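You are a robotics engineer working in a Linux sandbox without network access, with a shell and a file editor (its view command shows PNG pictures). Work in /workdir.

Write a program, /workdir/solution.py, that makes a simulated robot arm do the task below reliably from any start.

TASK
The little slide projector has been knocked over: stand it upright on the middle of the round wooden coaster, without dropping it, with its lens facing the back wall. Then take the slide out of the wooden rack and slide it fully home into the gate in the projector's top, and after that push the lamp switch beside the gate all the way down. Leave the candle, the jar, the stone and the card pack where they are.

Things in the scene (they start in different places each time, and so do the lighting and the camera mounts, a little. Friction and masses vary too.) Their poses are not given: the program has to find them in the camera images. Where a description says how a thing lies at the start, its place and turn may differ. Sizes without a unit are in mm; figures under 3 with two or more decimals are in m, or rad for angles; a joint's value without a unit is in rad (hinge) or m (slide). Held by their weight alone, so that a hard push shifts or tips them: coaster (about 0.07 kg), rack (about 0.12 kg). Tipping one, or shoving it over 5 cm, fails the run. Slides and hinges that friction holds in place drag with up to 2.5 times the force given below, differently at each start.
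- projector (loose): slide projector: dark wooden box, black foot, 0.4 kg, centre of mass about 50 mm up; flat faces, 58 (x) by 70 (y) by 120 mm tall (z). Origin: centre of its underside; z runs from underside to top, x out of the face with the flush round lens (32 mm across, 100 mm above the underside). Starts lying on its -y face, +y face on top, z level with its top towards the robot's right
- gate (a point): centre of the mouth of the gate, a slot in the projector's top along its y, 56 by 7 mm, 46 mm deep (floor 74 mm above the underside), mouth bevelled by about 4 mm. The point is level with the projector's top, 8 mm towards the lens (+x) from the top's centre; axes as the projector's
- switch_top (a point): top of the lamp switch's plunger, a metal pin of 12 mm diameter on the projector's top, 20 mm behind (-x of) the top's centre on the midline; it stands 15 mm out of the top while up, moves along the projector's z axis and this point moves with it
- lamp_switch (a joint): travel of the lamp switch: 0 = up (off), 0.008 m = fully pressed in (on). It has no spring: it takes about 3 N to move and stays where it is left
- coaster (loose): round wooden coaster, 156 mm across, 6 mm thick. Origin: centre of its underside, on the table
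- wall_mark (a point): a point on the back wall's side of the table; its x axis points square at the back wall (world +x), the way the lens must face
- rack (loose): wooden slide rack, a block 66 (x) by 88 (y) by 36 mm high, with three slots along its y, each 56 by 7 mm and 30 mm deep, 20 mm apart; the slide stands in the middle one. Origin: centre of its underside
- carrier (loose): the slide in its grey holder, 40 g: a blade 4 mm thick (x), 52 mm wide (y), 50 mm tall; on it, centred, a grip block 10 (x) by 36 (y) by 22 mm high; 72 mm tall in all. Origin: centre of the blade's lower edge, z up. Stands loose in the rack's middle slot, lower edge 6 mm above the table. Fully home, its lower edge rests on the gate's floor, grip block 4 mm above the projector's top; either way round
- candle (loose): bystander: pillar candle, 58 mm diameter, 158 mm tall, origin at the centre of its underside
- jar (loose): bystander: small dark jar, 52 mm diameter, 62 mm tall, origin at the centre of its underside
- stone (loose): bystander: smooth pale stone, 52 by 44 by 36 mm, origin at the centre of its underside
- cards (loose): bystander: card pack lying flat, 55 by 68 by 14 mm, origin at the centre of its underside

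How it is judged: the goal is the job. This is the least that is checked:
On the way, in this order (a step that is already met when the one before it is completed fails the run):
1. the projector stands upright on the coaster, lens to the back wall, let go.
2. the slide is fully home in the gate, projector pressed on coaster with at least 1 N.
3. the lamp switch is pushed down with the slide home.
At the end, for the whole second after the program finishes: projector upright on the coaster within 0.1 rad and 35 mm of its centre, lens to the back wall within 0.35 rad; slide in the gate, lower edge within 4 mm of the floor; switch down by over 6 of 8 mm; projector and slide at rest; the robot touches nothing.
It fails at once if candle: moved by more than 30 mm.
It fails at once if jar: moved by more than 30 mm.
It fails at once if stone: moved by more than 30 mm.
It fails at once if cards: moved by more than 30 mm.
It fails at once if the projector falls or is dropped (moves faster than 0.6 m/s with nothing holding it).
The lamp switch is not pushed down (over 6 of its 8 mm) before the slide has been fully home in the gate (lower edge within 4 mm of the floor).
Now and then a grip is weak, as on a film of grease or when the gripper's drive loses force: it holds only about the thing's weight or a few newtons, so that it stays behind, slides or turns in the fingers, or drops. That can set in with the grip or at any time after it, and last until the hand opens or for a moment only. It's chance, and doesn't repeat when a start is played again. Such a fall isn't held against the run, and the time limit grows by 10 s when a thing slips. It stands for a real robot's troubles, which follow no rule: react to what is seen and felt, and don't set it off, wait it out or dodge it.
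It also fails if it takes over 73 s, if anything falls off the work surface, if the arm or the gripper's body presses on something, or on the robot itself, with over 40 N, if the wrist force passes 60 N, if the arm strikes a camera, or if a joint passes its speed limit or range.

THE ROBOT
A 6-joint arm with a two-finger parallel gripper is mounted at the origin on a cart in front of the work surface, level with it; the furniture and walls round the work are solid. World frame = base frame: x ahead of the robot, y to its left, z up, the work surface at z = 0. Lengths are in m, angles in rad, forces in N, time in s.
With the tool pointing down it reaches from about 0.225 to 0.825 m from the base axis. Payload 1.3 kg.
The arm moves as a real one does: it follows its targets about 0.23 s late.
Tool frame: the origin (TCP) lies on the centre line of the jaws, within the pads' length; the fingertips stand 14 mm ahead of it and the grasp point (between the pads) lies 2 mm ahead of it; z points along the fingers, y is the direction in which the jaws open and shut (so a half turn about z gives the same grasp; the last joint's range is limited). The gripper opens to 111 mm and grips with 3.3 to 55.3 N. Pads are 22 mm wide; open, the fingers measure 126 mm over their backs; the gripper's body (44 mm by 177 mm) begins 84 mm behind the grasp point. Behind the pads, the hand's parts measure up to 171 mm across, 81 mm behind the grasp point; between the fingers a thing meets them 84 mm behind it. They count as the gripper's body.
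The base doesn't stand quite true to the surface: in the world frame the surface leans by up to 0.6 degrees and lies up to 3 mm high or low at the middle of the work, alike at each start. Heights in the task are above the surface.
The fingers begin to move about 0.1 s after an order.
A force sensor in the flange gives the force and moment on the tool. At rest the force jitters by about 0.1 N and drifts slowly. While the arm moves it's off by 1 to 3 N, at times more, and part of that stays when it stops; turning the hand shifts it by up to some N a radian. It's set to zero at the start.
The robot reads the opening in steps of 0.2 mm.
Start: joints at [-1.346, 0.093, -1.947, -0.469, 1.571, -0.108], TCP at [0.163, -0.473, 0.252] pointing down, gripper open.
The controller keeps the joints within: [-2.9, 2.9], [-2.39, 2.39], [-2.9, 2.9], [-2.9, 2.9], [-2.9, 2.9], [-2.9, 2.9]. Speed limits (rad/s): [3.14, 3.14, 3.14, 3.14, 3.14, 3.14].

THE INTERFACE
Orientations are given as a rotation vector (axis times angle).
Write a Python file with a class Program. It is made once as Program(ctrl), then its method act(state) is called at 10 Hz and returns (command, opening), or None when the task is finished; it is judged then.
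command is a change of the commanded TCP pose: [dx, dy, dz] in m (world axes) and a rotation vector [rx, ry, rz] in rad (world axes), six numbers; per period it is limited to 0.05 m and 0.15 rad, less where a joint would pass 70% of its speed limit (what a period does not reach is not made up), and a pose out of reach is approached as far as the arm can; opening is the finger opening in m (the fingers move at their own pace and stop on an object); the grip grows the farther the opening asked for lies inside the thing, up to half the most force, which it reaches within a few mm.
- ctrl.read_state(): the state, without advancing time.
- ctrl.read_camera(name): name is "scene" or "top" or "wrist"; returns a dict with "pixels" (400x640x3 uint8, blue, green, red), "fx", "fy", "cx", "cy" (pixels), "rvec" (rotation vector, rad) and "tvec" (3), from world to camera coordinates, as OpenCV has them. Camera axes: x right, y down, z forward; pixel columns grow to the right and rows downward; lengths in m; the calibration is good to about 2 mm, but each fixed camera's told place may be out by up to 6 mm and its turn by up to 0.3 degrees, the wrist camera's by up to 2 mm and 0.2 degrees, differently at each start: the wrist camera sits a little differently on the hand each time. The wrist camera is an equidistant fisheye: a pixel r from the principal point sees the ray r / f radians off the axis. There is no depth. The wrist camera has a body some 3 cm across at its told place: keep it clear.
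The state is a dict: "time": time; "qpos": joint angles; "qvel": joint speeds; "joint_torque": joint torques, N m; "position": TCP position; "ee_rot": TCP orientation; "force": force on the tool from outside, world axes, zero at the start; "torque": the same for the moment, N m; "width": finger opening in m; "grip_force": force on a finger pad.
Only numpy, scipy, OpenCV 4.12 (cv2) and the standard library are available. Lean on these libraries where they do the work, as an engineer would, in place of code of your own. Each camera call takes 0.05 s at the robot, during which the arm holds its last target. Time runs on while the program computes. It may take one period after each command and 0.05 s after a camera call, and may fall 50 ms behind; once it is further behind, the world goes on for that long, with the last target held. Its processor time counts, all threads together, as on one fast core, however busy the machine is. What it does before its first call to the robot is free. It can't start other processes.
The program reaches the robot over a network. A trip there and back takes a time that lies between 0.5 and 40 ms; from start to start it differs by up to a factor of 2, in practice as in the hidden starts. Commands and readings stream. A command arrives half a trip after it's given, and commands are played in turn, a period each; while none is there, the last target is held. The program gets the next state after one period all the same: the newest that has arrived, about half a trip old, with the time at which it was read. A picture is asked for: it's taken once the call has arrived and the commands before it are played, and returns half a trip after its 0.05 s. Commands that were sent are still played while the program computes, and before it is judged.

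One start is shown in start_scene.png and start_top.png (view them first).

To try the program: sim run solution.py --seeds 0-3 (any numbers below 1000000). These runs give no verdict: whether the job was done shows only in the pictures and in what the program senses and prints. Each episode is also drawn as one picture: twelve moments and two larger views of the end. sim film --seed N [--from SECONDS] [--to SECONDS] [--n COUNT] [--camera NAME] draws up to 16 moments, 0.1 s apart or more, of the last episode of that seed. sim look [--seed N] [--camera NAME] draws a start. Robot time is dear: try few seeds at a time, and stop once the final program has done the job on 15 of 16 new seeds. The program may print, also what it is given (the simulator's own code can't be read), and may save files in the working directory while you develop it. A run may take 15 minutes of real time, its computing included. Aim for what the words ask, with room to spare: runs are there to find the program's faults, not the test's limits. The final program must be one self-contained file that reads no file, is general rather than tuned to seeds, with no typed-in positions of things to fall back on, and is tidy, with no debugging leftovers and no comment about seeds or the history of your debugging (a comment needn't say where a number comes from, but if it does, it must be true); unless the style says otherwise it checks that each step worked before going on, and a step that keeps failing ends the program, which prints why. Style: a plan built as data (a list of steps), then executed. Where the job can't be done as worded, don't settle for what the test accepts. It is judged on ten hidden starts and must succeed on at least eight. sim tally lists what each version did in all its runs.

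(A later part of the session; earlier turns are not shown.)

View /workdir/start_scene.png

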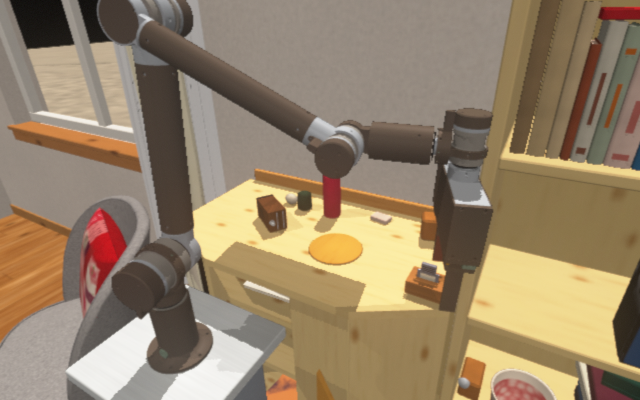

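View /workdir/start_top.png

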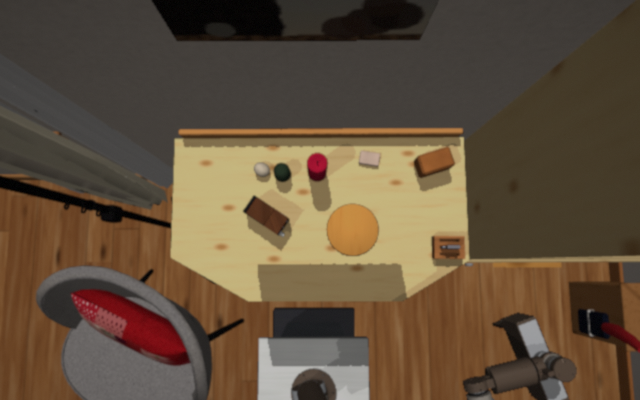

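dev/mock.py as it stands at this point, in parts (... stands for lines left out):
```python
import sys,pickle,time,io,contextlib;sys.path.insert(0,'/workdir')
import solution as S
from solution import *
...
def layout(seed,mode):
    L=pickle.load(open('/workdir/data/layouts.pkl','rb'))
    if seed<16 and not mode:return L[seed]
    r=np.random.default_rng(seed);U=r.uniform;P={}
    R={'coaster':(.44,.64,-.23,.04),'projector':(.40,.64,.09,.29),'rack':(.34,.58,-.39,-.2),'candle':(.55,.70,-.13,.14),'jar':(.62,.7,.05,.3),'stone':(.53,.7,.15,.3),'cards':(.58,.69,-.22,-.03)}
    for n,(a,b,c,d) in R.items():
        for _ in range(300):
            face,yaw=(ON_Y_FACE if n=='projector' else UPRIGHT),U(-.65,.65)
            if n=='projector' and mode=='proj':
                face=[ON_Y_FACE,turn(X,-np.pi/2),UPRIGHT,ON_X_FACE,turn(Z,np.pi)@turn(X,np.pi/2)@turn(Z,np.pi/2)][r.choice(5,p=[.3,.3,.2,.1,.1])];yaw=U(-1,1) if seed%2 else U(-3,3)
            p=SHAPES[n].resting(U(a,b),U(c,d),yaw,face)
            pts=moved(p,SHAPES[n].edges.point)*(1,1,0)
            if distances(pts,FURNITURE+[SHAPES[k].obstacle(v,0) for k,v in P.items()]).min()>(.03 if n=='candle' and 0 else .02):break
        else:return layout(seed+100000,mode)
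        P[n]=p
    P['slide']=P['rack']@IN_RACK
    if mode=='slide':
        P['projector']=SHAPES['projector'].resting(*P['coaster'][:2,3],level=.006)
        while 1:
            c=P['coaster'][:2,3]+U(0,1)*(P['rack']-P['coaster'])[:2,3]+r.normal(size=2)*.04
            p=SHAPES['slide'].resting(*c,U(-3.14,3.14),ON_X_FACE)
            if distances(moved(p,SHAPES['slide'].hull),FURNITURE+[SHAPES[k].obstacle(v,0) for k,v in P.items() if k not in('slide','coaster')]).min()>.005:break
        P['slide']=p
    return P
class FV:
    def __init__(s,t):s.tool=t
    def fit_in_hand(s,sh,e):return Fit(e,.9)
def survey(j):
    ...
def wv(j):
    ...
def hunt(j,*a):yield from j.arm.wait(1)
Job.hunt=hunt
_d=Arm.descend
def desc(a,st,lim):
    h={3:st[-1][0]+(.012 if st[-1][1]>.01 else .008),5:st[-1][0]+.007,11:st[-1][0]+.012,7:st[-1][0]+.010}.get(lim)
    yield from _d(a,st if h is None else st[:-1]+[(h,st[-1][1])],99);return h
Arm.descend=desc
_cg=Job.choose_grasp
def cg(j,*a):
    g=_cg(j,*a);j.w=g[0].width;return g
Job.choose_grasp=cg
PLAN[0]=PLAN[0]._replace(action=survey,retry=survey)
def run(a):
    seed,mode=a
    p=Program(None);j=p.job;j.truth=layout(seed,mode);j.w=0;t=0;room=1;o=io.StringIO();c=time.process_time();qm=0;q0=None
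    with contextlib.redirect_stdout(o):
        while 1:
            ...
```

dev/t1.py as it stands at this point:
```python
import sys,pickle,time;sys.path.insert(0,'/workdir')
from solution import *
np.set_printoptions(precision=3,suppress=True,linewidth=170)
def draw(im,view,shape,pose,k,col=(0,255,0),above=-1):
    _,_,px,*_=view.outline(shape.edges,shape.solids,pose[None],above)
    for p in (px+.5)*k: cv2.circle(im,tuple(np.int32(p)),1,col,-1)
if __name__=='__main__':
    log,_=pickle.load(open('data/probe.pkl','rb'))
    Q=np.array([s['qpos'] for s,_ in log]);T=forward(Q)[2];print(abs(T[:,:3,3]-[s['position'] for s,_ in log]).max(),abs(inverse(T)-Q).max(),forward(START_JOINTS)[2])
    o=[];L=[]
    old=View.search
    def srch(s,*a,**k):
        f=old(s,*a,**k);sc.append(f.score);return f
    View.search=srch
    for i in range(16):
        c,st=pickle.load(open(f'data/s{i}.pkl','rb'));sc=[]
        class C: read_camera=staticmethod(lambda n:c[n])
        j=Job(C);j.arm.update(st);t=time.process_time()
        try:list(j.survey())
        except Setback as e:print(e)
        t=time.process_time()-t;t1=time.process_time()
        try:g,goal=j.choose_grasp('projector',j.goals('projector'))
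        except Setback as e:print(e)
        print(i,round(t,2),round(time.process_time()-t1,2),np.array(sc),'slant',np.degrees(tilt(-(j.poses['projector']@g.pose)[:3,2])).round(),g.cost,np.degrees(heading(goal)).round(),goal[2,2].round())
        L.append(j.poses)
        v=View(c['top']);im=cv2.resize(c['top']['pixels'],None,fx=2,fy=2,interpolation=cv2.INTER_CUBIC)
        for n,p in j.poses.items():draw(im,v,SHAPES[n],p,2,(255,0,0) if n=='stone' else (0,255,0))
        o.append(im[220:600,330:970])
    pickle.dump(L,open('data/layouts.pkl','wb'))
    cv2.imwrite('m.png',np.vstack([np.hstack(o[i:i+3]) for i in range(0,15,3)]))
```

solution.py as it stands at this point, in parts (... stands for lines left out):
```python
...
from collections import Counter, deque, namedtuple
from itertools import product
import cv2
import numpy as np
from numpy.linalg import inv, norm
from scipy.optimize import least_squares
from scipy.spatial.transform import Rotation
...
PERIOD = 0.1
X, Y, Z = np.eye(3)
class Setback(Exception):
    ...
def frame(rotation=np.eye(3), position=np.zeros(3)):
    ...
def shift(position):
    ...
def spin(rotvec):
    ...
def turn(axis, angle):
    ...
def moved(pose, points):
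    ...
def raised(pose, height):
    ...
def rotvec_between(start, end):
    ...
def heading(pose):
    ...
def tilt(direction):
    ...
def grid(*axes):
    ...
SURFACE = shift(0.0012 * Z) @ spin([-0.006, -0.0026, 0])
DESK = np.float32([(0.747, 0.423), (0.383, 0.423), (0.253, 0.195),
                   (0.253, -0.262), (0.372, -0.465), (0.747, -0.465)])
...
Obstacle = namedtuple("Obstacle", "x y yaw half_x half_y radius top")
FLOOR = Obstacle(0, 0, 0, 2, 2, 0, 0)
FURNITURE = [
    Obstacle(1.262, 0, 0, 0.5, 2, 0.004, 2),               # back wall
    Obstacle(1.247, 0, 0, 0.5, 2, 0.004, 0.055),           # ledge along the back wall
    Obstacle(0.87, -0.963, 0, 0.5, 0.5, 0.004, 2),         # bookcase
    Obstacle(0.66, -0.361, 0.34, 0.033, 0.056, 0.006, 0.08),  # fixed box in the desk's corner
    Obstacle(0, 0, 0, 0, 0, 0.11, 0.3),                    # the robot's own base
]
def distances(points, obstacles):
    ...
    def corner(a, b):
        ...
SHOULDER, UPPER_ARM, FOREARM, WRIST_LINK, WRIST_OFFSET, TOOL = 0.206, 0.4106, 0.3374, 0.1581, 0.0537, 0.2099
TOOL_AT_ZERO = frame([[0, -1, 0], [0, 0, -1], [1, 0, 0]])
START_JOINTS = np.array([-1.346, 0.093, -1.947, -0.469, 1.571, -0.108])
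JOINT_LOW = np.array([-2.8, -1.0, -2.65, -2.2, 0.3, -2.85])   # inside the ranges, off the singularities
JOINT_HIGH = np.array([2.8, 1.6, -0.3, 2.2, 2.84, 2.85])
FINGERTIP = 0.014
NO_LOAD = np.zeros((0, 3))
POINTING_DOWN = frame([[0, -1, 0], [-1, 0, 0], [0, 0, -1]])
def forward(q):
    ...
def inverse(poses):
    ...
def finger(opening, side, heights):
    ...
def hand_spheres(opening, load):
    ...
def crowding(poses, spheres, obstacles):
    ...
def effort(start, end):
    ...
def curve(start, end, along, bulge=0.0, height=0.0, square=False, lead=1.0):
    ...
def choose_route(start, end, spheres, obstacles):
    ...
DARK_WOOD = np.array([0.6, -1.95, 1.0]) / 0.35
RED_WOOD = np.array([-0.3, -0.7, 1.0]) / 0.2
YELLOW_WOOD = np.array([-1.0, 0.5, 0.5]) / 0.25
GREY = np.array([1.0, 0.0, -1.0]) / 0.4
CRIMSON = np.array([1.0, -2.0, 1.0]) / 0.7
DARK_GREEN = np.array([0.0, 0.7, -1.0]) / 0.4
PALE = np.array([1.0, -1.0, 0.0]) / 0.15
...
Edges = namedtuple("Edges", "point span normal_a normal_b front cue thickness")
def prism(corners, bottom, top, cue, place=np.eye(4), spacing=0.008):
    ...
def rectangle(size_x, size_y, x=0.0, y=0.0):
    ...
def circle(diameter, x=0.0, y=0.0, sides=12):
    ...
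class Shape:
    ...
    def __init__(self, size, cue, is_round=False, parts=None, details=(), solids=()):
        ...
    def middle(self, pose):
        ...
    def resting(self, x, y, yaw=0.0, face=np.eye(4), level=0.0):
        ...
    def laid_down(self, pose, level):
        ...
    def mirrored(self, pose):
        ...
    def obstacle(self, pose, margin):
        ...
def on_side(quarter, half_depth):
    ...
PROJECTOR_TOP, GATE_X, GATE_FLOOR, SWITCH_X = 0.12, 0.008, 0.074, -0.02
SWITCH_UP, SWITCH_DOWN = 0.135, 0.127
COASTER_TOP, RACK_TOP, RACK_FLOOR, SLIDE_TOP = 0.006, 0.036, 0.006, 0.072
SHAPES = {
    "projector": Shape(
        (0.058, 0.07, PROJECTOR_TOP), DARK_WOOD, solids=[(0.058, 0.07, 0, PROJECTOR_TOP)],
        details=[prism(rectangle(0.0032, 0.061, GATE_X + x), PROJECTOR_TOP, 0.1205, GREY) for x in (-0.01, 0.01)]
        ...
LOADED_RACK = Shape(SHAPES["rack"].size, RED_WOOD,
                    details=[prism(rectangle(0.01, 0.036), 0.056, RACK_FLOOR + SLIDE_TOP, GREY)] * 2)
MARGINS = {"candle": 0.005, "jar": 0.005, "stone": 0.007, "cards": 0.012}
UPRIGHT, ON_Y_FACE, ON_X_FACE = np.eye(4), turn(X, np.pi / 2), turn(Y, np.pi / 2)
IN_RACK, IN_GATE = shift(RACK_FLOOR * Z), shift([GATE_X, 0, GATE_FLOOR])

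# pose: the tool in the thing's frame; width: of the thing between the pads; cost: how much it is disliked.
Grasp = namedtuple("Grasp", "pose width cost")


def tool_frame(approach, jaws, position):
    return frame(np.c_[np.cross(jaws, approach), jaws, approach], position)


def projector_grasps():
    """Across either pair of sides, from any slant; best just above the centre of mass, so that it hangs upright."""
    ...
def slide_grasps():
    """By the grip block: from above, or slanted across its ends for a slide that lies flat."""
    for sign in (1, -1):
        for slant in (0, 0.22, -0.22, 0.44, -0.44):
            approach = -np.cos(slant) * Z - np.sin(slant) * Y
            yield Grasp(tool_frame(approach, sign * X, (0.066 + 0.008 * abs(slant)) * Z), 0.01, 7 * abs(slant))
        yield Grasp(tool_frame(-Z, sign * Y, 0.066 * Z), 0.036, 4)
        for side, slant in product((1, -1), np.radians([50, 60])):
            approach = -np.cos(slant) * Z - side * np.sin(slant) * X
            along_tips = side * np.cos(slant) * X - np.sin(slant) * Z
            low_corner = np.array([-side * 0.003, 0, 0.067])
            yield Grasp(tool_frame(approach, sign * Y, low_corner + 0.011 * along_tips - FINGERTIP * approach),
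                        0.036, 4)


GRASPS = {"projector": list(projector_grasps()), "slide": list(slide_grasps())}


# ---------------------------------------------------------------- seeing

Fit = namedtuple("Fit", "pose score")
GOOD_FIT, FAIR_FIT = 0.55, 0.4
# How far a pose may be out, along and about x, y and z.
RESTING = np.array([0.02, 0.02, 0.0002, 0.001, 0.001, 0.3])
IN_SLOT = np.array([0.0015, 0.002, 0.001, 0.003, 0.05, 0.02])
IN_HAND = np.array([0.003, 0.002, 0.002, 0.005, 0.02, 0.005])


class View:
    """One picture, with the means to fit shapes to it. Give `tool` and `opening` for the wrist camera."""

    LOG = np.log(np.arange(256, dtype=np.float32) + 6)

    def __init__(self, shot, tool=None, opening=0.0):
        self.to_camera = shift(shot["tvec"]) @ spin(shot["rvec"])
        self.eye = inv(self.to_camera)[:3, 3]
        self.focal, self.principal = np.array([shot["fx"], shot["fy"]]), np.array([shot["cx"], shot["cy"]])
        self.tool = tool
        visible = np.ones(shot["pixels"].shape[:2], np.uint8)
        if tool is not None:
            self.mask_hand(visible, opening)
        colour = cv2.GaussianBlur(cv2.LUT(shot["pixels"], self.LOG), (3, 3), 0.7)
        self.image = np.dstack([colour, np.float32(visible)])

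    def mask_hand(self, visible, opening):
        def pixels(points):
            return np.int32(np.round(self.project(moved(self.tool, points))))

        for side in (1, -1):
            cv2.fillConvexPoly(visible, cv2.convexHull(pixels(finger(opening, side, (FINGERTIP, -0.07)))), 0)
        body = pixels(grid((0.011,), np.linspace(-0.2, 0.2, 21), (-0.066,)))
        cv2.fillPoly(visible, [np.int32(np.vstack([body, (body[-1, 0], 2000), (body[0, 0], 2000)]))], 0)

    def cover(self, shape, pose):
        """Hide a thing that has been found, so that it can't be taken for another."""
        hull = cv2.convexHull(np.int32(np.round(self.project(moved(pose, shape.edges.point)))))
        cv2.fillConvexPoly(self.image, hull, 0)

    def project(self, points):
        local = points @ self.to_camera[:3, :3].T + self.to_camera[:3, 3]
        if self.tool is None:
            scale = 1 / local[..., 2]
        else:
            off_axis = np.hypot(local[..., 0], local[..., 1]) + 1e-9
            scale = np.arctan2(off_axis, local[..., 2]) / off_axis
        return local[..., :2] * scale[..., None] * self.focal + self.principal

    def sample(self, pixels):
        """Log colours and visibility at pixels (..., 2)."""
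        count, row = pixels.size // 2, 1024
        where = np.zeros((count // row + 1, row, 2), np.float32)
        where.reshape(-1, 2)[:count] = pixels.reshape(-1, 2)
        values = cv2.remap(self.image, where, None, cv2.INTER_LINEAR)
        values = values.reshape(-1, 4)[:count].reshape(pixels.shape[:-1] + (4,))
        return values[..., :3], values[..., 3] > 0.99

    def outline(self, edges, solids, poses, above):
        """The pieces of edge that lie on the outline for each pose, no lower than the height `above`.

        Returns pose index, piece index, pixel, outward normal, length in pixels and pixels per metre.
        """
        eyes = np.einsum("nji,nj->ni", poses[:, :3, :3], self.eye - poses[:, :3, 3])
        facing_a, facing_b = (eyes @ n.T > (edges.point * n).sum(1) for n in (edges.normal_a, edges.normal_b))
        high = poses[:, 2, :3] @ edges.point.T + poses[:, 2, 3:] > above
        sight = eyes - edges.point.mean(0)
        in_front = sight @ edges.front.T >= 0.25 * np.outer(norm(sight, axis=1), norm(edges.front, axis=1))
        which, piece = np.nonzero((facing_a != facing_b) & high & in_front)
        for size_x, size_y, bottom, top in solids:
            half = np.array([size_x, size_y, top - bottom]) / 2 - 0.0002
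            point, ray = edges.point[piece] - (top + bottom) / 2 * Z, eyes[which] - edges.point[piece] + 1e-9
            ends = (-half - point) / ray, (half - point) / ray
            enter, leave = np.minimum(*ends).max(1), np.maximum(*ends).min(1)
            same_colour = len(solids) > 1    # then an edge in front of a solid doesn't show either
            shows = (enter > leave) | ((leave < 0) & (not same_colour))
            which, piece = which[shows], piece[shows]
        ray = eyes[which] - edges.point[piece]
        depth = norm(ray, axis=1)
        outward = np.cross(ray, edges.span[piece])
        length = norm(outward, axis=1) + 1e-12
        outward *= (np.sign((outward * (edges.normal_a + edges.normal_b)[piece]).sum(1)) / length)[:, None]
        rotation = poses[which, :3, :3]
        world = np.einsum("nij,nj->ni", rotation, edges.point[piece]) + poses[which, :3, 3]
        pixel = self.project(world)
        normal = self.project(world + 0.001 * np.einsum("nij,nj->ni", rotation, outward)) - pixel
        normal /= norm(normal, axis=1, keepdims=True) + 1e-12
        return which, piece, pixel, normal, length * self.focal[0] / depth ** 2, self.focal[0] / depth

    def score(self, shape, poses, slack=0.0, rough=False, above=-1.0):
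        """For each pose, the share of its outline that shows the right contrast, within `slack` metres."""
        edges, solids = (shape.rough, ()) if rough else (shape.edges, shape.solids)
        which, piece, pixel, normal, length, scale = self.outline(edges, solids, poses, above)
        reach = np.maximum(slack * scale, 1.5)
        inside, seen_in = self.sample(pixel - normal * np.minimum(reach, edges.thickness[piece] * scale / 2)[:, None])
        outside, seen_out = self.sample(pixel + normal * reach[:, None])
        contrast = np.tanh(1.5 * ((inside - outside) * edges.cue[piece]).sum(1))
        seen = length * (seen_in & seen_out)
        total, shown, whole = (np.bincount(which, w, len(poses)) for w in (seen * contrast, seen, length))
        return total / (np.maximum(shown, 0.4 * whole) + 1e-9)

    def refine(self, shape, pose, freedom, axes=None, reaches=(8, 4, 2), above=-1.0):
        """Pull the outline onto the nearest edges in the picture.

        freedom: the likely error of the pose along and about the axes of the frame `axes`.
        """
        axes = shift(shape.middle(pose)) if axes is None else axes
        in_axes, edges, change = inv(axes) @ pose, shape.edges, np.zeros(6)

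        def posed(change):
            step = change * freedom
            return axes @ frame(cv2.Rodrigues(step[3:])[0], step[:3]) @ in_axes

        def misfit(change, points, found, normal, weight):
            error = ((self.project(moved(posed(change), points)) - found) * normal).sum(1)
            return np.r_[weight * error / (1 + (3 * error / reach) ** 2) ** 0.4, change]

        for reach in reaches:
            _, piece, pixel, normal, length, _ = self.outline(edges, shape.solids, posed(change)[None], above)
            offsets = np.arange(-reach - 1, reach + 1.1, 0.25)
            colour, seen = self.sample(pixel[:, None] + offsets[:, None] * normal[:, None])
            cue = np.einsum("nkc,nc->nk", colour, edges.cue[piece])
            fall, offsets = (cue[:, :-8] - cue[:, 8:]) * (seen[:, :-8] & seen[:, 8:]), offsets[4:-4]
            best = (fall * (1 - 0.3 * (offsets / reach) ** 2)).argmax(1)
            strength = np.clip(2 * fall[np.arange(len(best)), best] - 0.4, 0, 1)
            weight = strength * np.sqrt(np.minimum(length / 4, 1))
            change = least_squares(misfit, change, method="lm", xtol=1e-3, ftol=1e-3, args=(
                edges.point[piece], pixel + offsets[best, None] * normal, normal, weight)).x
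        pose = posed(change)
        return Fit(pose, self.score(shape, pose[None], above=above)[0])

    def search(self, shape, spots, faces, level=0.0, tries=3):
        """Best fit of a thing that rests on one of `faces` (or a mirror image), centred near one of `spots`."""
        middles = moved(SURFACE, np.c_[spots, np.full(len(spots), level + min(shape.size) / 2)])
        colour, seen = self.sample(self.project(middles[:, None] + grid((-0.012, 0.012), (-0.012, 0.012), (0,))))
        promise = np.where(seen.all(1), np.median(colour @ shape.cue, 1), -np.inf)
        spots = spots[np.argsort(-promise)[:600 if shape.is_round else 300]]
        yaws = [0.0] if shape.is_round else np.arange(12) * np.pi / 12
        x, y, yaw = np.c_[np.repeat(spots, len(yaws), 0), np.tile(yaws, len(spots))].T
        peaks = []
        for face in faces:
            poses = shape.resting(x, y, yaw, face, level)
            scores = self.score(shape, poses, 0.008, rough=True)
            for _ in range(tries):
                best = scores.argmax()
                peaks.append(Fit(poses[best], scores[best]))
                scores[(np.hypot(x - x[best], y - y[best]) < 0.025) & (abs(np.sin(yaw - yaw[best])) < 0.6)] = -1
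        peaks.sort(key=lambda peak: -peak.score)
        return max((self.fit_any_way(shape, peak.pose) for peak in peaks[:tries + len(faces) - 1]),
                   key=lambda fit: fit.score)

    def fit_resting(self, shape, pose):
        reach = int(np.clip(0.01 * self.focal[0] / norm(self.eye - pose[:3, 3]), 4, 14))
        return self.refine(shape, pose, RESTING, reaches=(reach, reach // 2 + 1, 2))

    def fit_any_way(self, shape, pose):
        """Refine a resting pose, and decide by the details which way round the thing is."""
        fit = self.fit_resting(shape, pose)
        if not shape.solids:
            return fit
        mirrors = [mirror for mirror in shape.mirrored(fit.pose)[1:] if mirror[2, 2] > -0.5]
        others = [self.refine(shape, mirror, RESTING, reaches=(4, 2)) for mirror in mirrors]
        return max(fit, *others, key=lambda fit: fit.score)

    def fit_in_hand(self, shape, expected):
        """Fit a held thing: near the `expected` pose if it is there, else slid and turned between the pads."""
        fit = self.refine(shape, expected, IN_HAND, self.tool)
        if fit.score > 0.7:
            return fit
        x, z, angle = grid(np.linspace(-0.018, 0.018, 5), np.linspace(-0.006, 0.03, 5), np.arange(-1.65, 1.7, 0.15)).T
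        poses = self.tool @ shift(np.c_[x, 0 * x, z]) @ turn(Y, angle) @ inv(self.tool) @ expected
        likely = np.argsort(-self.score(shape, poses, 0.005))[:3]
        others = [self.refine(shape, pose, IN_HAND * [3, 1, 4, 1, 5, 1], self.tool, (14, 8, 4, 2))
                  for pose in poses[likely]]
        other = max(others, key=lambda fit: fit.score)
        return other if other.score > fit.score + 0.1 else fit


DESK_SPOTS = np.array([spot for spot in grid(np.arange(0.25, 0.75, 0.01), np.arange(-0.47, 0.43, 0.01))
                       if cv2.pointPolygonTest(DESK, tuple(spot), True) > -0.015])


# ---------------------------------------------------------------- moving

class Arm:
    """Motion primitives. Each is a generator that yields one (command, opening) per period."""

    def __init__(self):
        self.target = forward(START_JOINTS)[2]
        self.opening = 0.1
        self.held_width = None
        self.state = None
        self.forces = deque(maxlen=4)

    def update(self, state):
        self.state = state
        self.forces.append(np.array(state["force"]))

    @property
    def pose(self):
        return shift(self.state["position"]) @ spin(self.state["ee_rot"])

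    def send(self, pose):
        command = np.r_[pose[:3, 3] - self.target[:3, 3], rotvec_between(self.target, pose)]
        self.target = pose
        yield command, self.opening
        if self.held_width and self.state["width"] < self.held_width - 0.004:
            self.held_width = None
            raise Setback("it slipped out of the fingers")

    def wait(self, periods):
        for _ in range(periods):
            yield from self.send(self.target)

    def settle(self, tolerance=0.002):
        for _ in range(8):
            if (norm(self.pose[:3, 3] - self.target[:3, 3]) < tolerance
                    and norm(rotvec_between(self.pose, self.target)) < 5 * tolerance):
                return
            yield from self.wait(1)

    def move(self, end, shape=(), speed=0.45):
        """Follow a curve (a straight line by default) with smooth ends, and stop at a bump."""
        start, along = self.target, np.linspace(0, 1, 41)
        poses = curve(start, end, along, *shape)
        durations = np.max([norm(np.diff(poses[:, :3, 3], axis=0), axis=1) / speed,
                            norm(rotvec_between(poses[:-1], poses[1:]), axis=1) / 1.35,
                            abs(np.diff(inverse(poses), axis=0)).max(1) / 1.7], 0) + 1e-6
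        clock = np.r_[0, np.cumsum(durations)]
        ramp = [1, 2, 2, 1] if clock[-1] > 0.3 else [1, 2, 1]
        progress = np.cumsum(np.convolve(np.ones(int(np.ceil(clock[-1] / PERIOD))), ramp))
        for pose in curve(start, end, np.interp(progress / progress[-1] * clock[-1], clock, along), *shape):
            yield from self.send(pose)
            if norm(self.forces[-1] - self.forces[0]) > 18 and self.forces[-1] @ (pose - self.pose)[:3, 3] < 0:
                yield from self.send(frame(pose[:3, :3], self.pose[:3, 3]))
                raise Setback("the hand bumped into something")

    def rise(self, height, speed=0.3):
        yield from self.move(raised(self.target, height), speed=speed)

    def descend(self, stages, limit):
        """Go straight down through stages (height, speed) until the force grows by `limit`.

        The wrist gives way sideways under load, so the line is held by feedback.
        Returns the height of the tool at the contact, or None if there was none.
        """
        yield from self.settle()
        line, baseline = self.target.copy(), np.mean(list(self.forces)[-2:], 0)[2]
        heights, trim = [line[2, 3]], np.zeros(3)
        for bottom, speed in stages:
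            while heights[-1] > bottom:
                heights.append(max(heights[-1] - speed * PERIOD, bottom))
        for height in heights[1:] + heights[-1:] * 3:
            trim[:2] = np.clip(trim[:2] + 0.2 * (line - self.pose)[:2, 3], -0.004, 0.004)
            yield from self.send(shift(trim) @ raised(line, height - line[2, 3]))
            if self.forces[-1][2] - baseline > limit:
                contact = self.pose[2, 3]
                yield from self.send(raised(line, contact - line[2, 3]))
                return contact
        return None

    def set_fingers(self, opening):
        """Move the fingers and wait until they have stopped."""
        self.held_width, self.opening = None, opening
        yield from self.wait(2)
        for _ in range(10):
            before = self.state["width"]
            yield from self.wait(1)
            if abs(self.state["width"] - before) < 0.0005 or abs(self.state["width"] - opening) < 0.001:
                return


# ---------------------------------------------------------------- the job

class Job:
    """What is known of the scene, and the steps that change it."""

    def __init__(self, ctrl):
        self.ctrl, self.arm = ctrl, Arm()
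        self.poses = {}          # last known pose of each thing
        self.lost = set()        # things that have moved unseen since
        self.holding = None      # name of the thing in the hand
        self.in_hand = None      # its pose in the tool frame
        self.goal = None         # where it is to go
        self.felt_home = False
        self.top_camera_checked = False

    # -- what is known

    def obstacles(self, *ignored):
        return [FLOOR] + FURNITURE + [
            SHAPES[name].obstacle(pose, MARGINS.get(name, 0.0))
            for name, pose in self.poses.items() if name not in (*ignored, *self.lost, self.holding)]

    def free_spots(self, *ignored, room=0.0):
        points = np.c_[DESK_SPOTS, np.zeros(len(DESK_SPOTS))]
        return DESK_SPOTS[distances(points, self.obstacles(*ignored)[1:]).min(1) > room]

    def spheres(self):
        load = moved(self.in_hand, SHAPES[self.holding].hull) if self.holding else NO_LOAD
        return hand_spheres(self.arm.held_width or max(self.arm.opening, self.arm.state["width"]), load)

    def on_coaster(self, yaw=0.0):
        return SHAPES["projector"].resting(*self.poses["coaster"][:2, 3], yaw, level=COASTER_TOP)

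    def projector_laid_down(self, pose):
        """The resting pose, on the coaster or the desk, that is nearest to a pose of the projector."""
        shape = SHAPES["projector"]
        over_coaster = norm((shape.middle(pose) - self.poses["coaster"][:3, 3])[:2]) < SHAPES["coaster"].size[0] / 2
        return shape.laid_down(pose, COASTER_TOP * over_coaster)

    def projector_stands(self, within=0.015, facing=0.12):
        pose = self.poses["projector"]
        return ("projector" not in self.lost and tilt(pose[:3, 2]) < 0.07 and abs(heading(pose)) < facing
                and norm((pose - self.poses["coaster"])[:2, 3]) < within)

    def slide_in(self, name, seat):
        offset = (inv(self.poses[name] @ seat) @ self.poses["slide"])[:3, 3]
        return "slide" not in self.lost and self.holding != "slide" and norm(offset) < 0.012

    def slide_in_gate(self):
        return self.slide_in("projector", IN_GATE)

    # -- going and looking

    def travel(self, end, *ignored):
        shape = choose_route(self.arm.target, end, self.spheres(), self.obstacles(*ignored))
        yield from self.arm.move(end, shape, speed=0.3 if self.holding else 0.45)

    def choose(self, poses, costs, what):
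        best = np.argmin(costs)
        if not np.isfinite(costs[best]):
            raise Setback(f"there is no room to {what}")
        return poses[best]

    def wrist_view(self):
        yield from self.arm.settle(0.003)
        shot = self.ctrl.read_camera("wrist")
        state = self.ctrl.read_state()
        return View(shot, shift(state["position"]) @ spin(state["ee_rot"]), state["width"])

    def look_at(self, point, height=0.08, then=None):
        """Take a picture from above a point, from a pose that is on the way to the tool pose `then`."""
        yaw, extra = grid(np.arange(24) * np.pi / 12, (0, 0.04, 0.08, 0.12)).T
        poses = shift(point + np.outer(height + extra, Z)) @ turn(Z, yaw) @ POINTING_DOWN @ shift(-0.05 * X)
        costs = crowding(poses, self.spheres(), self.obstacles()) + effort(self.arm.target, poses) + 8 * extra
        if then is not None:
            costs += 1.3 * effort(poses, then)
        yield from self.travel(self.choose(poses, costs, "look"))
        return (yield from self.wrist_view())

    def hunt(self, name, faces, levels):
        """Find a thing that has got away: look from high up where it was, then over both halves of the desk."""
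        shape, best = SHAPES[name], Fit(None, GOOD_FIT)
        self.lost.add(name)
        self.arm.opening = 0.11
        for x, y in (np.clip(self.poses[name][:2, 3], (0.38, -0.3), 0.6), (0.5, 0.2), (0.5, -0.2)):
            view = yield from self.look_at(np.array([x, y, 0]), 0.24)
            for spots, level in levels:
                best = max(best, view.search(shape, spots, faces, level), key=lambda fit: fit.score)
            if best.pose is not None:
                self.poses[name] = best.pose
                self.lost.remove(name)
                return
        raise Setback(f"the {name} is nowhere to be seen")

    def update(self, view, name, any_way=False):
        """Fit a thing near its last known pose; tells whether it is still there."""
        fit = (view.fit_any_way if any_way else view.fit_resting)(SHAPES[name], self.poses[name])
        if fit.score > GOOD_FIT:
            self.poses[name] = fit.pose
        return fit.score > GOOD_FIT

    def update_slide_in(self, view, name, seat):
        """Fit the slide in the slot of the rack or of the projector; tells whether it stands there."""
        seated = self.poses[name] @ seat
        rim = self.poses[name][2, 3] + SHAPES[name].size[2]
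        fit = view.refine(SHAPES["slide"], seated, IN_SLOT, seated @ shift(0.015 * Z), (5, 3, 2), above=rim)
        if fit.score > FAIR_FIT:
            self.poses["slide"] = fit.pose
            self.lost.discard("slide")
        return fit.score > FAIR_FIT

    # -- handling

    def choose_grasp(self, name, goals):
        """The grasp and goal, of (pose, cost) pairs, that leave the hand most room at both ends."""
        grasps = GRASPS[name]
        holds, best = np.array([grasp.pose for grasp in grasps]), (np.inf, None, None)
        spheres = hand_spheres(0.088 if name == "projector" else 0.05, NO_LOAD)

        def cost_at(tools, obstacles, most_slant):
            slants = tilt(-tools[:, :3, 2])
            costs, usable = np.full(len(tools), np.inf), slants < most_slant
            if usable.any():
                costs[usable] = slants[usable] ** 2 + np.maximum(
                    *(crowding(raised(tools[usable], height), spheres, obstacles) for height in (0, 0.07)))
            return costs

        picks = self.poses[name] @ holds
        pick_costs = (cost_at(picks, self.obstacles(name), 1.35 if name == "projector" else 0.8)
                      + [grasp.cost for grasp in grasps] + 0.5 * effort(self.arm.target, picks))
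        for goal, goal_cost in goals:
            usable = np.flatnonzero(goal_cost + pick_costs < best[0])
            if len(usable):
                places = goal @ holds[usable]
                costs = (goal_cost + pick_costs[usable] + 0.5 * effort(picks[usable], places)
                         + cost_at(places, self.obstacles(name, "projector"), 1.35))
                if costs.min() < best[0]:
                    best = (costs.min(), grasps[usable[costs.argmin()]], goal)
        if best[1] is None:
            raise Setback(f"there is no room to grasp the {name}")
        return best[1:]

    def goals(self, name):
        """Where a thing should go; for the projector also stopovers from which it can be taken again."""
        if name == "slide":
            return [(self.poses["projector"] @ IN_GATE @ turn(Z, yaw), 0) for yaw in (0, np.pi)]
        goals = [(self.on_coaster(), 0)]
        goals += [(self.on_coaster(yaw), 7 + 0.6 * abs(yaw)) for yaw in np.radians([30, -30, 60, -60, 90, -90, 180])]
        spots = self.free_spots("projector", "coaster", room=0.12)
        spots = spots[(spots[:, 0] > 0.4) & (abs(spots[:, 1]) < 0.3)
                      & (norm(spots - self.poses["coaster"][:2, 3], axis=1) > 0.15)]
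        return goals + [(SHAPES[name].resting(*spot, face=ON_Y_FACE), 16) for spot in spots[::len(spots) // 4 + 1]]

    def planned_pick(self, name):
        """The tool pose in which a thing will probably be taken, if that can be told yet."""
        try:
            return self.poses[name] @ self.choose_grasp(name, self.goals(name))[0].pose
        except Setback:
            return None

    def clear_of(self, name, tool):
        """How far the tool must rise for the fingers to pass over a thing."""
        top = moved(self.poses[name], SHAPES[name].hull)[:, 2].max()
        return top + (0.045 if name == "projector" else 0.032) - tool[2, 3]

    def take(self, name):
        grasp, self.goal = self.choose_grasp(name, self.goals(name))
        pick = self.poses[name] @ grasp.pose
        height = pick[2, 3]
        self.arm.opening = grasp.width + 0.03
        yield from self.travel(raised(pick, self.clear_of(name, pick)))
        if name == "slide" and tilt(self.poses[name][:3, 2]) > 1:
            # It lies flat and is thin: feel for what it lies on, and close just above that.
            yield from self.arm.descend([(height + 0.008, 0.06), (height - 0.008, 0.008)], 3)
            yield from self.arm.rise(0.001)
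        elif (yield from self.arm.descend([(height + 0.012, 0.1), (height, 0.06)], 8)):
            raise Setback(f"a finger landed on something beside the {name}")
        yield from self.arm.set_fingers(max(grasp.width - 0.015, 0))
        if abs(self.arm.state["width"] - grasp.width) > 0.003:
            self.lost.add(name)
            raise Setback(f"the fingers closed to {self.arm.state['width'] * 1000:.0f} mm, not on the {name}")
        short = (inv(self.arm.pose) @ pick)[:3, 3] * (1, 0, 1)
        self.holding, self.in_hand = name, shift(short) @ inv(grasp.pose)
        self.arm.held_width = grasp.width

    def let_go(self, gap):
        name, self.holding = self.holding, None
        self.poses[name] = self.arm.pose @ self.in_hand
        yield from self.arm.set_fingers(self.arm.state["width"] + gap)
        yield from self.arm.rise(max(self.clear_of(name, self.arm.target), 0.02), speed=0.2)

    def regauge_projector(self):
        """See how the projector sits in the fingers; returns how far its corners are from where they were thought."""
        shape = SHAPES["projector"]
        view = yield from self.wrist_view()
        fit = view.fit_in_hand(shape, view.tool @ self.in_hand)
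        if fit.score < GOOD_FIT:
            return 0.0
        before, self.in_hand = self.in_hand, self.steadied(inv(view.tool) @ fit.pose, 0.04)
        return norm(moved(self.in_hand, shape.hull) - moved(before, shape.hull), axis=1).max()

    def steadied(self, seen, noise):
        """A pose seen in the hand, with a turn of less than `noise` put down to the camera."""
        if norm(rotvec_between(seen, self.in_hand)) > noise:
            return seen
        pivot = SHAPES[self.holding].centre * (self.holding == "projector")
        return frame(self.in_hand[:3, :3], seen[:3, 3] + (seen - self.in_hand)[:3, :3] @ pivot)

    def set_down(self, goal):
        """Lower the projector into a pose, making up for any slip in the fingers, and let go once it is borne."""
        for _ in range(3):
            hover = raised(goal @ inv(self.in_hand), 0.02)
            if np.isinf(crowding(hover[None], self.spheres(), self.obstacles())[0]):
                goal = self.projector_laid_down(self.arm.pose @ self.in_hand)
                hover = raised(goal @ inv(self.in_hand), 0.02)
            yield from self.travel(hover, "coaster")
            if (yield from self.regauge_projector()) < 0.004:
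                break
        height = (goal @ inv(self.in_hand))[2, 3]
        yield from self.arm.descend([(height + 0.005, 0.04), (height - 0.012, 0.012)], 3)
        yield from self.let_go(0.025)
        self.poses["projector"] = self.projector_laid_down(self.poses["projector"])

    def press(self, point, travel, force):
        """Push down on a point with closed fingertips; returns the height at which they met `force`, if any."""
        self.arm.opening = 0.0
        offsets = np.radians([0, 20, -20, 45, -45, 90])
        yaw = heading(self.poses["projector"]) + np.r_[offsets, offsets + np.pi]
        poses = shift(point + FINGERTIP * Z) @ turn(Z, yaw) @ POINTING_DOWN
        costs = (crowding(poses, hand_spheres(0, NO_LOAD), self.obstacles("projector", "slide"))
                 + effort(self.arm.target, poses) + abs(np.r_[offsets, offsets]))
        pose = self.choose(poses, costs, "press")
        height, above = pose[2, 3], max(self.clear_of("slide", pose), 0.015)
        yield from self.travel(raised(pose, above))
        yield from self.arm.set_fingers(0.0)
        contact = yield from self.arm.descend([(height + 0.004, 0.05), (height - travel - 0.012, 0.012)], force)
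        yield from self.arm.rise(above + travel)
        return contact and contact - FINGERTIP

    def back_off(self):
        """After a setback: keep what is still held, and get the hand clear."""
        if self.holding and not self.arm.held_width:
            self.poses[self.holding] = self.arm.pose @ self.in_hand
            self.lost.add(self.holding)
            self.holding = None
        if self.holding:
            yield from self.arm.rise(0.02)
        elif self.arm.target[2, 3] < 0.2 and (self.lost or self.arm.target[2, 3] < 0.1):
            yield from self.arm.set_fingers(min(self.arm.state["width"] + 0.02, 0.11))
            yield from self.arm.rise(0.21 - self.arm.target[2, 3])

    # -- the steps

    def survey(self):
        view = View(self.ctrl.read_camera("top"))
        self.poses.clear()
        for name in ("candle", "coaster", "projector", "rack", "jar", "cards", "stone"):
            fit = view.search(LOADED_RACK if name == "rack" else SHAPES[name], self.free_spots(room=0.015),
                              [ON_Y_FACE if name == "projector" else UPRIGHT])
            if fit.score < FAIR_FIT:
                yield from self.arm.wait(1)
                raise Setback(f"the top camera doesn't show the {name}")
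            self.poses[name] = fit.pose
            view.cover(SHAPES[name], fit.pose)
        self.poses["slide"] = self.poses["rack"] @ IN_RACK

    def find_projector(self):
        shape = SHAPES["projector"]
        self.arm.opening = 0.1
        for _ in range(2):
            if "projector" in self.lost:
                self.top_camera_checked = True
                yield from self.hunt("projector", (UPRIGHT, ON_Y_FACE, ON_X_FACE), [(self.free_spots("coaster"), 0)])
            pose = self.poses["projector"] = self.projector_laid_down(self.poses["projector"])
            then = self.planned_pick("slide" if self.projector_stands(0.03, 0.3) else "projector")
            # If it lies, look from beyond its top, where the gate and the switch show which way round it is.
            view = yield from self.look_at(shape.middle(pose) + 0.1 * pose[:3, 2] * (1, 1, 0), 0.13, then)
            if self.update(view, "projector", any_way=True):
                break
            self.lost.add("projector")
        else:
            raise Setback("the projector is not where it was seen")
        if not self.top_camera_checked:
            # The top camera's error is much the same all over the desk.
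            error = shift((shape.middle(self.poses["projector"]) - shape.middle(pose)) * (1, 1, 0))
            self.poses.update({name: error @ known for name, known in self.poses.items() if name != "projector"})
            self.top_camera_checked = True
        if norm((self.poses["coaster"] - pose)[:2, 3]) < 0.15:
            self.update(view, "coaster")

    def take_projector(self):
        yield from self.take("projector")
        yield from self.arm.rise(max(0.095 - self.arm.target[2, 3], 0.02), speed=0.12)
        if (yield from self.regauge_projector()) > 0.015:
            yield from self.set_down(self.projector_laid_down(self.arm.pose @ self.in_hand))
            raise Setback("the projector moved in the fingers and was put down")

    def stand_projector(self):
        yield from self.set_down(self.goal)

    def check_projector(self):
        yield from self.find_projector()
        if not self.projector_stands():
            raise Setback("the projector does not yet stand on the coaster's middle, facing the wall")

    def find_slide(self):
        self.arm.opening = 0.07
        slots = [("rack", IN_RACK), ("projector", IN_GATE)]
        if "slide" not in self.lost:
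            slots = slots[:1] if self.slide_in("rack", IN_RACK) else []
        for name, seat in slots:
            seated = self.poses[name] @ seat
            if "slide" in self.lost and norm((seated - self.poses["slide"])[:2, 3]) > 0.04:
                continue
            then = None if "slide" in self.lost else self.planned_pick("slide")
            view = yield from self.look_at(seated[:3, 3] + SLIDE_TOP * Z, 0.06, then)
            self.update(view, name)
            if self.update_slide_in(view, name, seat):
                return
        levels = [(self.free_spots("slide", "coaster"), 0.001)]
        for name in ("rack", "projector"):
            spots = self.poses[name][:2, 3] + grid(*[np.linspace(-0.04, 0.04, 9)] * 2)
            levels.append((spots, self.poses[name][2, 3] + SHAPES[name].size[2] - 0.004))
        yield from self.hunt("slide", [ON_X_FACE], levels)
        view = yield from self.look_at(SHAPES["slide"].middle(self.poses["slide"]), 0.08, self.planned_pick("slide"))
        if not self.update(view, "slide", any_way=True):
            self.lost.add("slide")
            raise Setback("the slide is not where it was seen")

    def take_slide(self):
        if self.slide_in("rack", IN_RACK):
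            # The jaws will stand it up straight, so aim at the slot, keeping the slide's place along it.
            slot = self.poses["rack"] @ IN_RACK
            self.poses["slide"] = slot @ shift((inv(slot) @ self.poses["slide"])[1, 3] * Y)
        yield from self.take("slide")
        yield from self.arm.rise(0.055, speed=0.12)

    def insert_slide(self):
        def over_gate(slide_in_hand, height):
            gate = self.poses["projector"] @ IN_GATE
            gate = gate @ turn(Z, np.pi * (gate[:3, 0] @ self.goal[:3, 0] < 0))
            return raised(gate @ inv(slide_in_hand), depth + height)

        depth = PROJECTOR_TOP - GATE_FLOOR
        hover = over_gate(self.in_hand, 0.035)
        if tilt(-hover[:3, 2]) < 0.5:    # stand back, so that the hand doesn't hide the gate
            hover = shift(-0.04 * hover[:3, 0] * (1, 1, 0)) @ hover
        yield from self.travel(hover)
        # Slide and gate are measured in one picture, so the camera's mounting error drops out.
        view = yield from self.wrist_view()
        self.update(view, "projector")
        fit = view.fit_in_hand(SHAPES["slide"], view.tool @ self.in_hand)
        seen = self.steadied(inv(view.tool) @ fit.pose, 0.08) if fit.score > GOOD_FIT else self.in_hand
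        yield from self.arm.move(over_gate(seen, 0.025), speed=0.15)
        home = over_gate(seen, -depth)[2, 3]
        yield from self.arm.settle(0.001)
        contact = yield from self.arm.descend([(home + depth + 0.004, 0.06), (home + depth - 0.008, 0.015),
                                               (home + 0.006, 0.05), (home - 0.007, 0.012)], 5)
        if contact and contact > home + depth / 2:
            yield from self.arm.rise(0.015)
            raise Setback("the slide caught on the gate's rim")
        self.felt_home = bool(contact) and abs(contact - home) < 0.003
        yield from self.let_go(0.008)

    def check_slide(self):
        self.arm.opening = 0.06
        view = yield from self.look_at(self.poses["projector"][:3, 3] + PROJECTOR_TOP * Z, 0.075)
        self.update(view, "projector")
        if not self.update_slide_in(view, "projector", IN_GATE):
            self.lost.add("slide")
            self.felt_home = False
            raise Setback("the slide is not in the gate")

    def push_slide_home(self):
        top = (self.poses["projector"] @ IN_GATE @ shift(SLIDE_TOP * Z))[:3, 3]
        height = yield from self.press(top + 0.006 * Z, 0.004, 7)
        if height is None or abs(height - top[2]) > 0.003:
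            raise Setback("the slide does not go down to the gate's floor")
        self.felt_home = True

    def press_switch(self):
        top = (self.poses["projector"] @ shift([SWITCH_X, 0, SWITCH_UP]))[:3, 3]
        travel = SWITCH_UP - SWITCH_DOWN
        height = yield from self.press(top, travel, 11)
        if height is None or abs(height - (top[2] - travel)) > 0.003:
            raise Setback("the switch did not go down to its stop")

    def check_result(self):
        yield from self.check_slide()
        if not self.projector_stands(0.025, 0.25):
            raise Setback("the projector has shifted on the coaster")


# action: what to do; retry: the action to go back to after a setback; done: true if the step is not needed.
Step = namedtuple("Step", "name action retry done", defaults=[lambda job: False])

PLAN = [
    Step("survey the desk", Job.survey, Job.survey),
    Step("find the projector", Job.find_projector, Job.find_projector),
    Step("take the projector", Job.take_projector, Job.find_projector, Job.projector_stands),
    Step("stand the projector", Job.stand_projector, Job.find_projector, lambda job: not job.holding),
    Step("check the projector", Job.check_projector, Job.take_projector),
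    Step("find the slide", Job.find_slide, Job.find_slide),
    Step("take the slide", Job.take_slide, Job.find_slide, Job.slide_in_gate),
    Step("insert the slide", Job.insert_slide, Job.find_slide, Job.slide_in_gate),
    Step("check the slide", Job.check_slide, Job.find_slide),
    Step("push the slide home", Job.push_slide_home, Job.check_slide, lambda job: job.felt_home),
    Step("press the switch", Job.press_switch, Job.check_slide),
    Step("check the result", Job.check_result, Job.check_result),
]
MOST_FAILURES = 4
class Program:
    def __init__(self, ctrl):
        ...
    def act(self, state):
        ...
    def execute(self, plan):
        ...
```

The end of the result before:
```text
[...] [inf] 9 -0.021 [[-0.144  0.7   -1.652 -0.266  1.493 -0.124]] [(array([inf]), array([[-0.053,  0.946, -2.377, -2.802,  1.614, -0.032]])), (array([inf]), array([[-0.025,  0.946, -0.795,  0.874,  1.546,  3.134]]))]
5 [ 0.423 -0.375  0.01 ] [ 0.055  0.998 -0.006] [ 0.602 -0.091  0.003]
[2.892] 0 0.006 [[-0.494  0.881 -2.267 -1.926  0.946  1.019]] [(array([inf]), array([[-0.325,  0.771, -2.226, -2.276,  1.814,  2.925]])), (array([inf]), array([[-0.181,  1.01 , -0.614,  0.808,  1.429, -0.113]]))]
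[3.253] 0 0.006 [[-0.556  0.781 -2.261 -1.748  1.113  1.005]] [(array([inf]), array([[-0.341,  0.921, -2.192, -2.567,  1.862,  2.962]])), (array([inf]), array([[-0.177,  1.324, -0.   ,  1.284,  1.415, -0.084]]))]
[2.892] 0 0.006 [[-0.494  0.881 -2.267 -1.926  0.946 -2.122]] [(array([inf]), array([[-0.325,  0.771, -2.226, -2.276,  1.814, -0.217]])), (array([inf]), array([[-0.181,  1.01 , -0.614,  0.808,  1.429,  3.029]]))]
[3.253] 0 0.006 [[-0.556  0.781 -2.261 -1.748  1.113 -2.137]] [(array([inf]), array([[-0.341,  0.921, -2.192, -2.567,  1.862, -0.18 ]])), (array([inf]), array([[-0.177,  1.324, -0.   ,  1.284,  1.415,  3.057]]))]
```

```bash
cd /workdir; python3 - <<'E'
s=open('solution.py').read()
def rep(a,b):
    global s
    assert s.count(a)==1,(s.count(a),a); s=s.replace(a,b)
def between(a,b,new):
    global s
    i=s.index(a);j=s.index(b,i);s=s[:i]+new+s[j:]
between("        for side, slant in product((1, -1), np.radians([50, 60]))","GRASPS =",'''        for side, slant in product((1, -1), np.radians([30, 37, 45, 55, 90, 120])):
            approach = -np.cos(slant) * Z - side * np.sin(slant) * X
            along_tips = side * np.cos(slant) * X - np.sin(slant) * Z
            # The lower corner of the fingertips just clears the desk, the other one the projector's top.
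            middle_of_tips = np.array([side * (0.011 * abs(np.cos(slant)) - 0.003), 0, 0.05 + 0.011 * np.sin(slant)])
            yield Grasp(tool_frame(approach, sign * Y, middle_of_tips - FINGERTIP * approach), 0.036, 4)


''')
s=s.replace("            along_tips = side * np.cos(slant) * X - np.sin(slant) * Z\n","")
between("    def choose_grasp","    def clear_of",'''    def choose_grasp(self, name, pose, goals):
        """The Transfer, to one of the goals, that leaves the hand most room at both ends; None if there is none."""
        grasps = GRASPS[name]
        holds, best = np.array([grasp.pose for grasp in grasps]), Transfer(np.inf, None, None)
        spheres = hand_spheres(0.088 if name == "projector" else 0.055, NO_LOAD)

        def cost_at(tools, obstacles):
            slants = tilt(-tools[:, :3, 2])
            costs, usable = np.full(len(tools), np.inf), slants < (1.35 if name == "projector" else 1.07)
            if usable.any():
                costs[usable] = slants[usable] ** 2 + np.maximum(
                    *(crowding(raised(tools[usable], height), spheres, obstacles) for height in (0, 0.07)))
            return costs

        picks = pose @ holds
        pick_costs = (cost_at(picks, self.obstacles(name)) + [grasp.cost for grasp in grasps]
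                      + 0.5 * effort(self.arm.target, picks))
        for goal, goal_cost in goals:
            usable = np.flatnonzero(goal_cost + pick_costs < best.cost)
            if len(usable):
                places = goal @ holds[usable]
                around = self.obstacles(name, *["projector"] * (goal[2, 2] > 0.9))
                costs = goal_cost + pick_costs[usable] + 0.5 * effort(picks[usable], places) + cost_at(places, around)
                if costs.min() < best.cost:
                    best = Transfer(costs.min(), grasps[usable[costs.argmin()]], goal)
        return best

    def upright_goals(self, name):
        """Where a thing should go, as (pose, cost); the projector may also stop over facing another way."""
        if name == "slide":
            return [(self.poses["projector"] @ IN_GATE @ turn(Z, yaw), 0) for yaw in (0, np.pi)]
        return [(self.on_coaster(yaw), 7 * (yaw != 0) + 0.6 * abs(yaw))
                for yaw in np.radians([0, 30, -30, 60, -60, 90, -90, 180])]

    def plan_transfer(self, name):
        """Take a thing upright to its place or, if the hand has no room for that, lay it down where it has."""
        pose, goals = self.poses[name], self.upright_goals(name)
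        direct = self.choose_grasp(name, pose, goals)
        if direct.cost < 18:
            return direct
        spots = self.free_spots(name, room=0.075)
        spots = spots[(spots[:, 0] > 0.39) & (abs(spots[:, 1]) < 0.32)]
        faces = [ON_Y_FACE] if name == "projector" else turn(Z, np.radians([0, 90, -90])) @ ON_X_FACE
        faces = [*faces, *(faces @ turn(Z, np.pi))]
        stopovers = [SHAPES[name].resting(*spot, face=face) for spot in spots[::len(spots) // 5 + 1] for face in faces]
        onward = [(stopover, 4 + self.choose_grasp(name, stopover, goals[:3]).cost) for stopover in stopovers]
        return min(direct, self.choose_grasp(name, pose, onward), key=lambda transfer: transfer.cost)

    def likely_pick(self, name):
        """The tool pose in which a thing will probably be taken, if that is easily told."""
        grasp = self.choose_grasp(name, self.poses[name], self.upright_goals(name)).grasp
        return grasp and self.poses[name] @ grasp.pose

''')
s=s.replace("planned_pick","likely_pick")
rep('''        grasp, self.goal = self.choose_grasp(name, self.goals(name))
''','''        _, grasp, self.goal = self.plan_transfer(name)
        if grasp is None:
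            raise Setback(f"there is no room to grasp the {name}")
''')
rep("; None if there is none.","; else one of infinite cost.")
rep('''Grasp = namedtuple("Grasp", "pose width cost")
''','''Grasp = namedtuple("Grasp", "pose width cost")
Transfer = namedtuple("Transfer", "cost grasp goal")
''')
rep("        yaw, extra = grid(","        point = np.clip(point, (0.3, -0.4, 0), (0.66, 0.38, 1))\n        yaw, extra = grid(")
rep('''    def insert_slide(self):
''','''    def lay_slide_down(self):
        hover = raised(self.goal @ inv(self.in_hand), 0.02)
        yield from self.travel(hover)
        yield from self.arm.descend([(hover[2, 3] - 0.014, 0.04), (hover[2, 3] - 0.026, 0.01)], 3)
        yield from self.let_go(0.02)
        yield from self.find_slide()
        yield from self.take_slide()

    def insert_slide(self):
''')
rep('''    Step("insert the slide"''','''    Step("lay the slide down and take it anew", Job.lay_slide_down, Job.find_slide,
         lambda job: not job.holding or job.goal[2, 2] > 0.9),
    Step("insert the slide"''')
rep('''        yield from self.find_slide()
        yield from self.take_slide()
''','''        raise Setback("the slide had to be laid down, to be taken from another side")
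''')
rep("lay the slide down and take it anew","lay the slide down where it can be reached")
between('''        levels = [(self.free_spots("slide"''','''    def take_slide''','''        if self.poses["slide"][2, 2] > 0.5 or "slide" in self.lost:
            levels = [(self.free_spots("slide"), 0)]
            for name in ("coaster", "rack", "projector"):
                half = SHAPES[name].size / 2
                spots = moved(self.poses[name], grid(*(np.arange(-h, h, 0.01) for h in half[:2]), (0,)))[:, :2]
                levels.append((spots, (inv(SURFACE) @ self.poses[name])[2, 3] + 2 * half[2]))
            yield from self.hunt("slide", [ON_X_FACE], levels)
        middle = SHAPES["slide"].middle(self.poses["slide"])
        view = yield from self.look_at(middle, 0.08, self.likely_pick("slide"))
        if not self.update(view, "slide", any_way=True):
            self.lost.add("slide")
            raise Setback("the slide is not where it was seen")

''')
open('solution.py','w').write(s)
m=open('dev/mock.py').read()
m=m.replace("_cg=Job.choose_grasp","_cg=Job.plan_transfer").replace("j.w=g[0].width","j.w=g.grasp.width if g.grasp else 0").replace("Job.choose_grasp=cg","Job.plan_transfer=cg")
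m=m.replace("U(-3.14,3.14),ON_X_FACE)","U(-3.14,3.14),ON_X_FACE,.006*(norm(c-P['coaster'][:2,3])<.078))").replace("[-230:]","[-130:]")
open('dev/mock.py','w').write(m)
t=open('dev/t1.py').read().replace("g,goal=j.choose_grasp('projector',j.goals('projector'))","_,g,goal=j.plan_transfer('projector')");open('dev/t1.py','w').write(t)
E
export OMP_NUM_THREADS=1; python3 dev/mock.py 0 120 | tail -n +3; echo PROJ; python3 dev/mock.py 0 70 proj; echo SLIDE;  python3 dev/mock.py 0 60 slide
```

```text
PROJ
SLIDE
multiprocessing.pool.RemoteTraceback: 
"""
Traceback (most recent call last):
  File "/workdir/dev/mock.py", line 57, in run
    r=p.act(dict(time=t,position=T[:3,3],ee_rot=Rotation.from_matrix(T[:3,:3]).as_rotvec(),force=np.zeros(3),width=w))
  File "/workdir/solution.py", line 1094, in act
    return next(self.commands, None)
  File "/workdir/solution.py", line 1106, in execute
    yield from step.action(job)
  File "/workdir/solution.py", line 936, in find_projector
    then = self.likely_pick("slide" if self.projector_stands(0.03, 0.3) else "projector")
  File "/workdir/solution.py", line 817, in likely_pick
    grasp = self.choose_grasp(name, self.poses[name], self.upright_goals(name)).grasp
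            ~~~~~~~~~~~~~~~~~^^^^^^^^^^^^^^^^^^^^^^^^^^^^^^^^^^^^^^^^^^^^^^^^^^
  File "/workdir/solution.py", line 788, in choose_grasp
    around = self.obstacles(name, *["projector"] * (goal[2, 2] > 0.9))
                                   ~~~~~~~~~~~~~~^~~~~~~~~~~~~~~~~~~~
TypeError: can't multiply sequence by non-int of type 'numpy.bool'
"""

The above exception was the direct cause of the following exception:

Traceback (most recent call last):
  File "/workdir/dev/mock.py", line 67, in <module>
    R=Pool(4).map(run,[(i,mode) for i in range(int(sys.argv[1]),int(sys.argv[2]))])
TypeError: can't multiply sequence by non-int of type 'numpy.bool'
multiprocessing.pool.RemoteTraceback: 
"""
Traceback (most recent call last):
  File "/workdir/dev/mock.py", line 57, in run
    r=p.act(dict(time=t,position=T[:3,3],ee_rot=Rotation.from_matrix(T[:3,:3]).as_rotvec(),force=np.zeros(3),width=w))
  File "/workdir/solution.py", line 1094, in act
    return next(self.commands, None)
  File "/workdir/solution.py", line 1106, in execute
    yield from step.action(job)
  File "/workdir/solution.py", line 936, in find_projector
    then = self.likely_pick("slide" if self.projector_stands(0.03, 0.3) else "projector")
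  File "/workdir/solution.py", line 817, in likely_pick
    grasp = self.choose_grasp(name, self.poses[name], self.upright_goals(name)).grasp
            ~~~~~~~~~~~~~~~~~^^^^^^^^^^^^^^^^^^^^^^^^^^^^^^^^^^^^^^^^^^^^^^^^^^
  File "/workdir/solution.py", line 788, in choose_grasp
    around = self.obstacles(name, *["projector"] * (goal[2, 2] > 0.9))
                                   ~~~~~~~~~~~~~~^~~~~~~~~~~~~~~~~~~~
TypeError: can't multiply sequence by non-int of type 'numpy.bool'
"""

The above exception was the direct cause of the following exception:

Traceback (most recent call last):
  File "/workdir/dev/mock.py", line 67, in <module>
    R=Pool(4).map(run,[(i,mode) for i in range(int(sys.argv[1]),int(sys.argv[2]))])
TypeError: can't multiply sequence by non-int of type 'numpy.bool'
multiprocessing.pool.RemoteTraceback: 
"""
Traceback (most recent call last):
  File "/workdir/dev/mock.py", line 57, in run
    r=p.act(dict(time=t,position=T[:3,3],ee_rot=Rotation.from_matrix(T[:3,:3]).as_rotvec(),force=np.zeros(3),width=w))
  File "/workdir/solution.py", line 1094, in act
    return next(self.commands, None)
  File "/workdir/solution.py", line 1106, in execute
    yield from step.action(job)
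  File "/workdir/solution.py", line 936, in find_projector
    then = self.likely_pick("slide" if self.projector_stands(0.03, 0.3) else "projector")
  File "/workdir/solution.py", line 817, in likely_pick
    grasp = self.choose_grasp(name, self.poses[name], self.upright_goals(name)).grasp
            ~~~~~~~~~~~~~~~~~^^^^^^^^^^^^^^^^^^^^^^^^^^^^^^^^^^^^^^^^^^^^^^^^^^
  File "/workdir/solution.py", line 788, in choose_grasp
    around = self.obstacles(name, *["projector"] * (goal[2, 2] > 0.9))
                                   ~~~~~~~~~~~~~~^~~~~~~~~~~~~~~~~~~~
TypeError: can't multiply sequence by non-int of type 'numpy.bool'
"""

The above exception was the direct cause of the following exception:

Traceback (most recent call last):
  File "/workdir/dev/mock.py", line 67, in <module>
    R=Pool(4).map(run,[(i,mode) for i in range(int(sys.argv[1]),int(sys.argv[2]))])
TypeError: can't multiply sequence by non-int of type 'numpy.bool'
```

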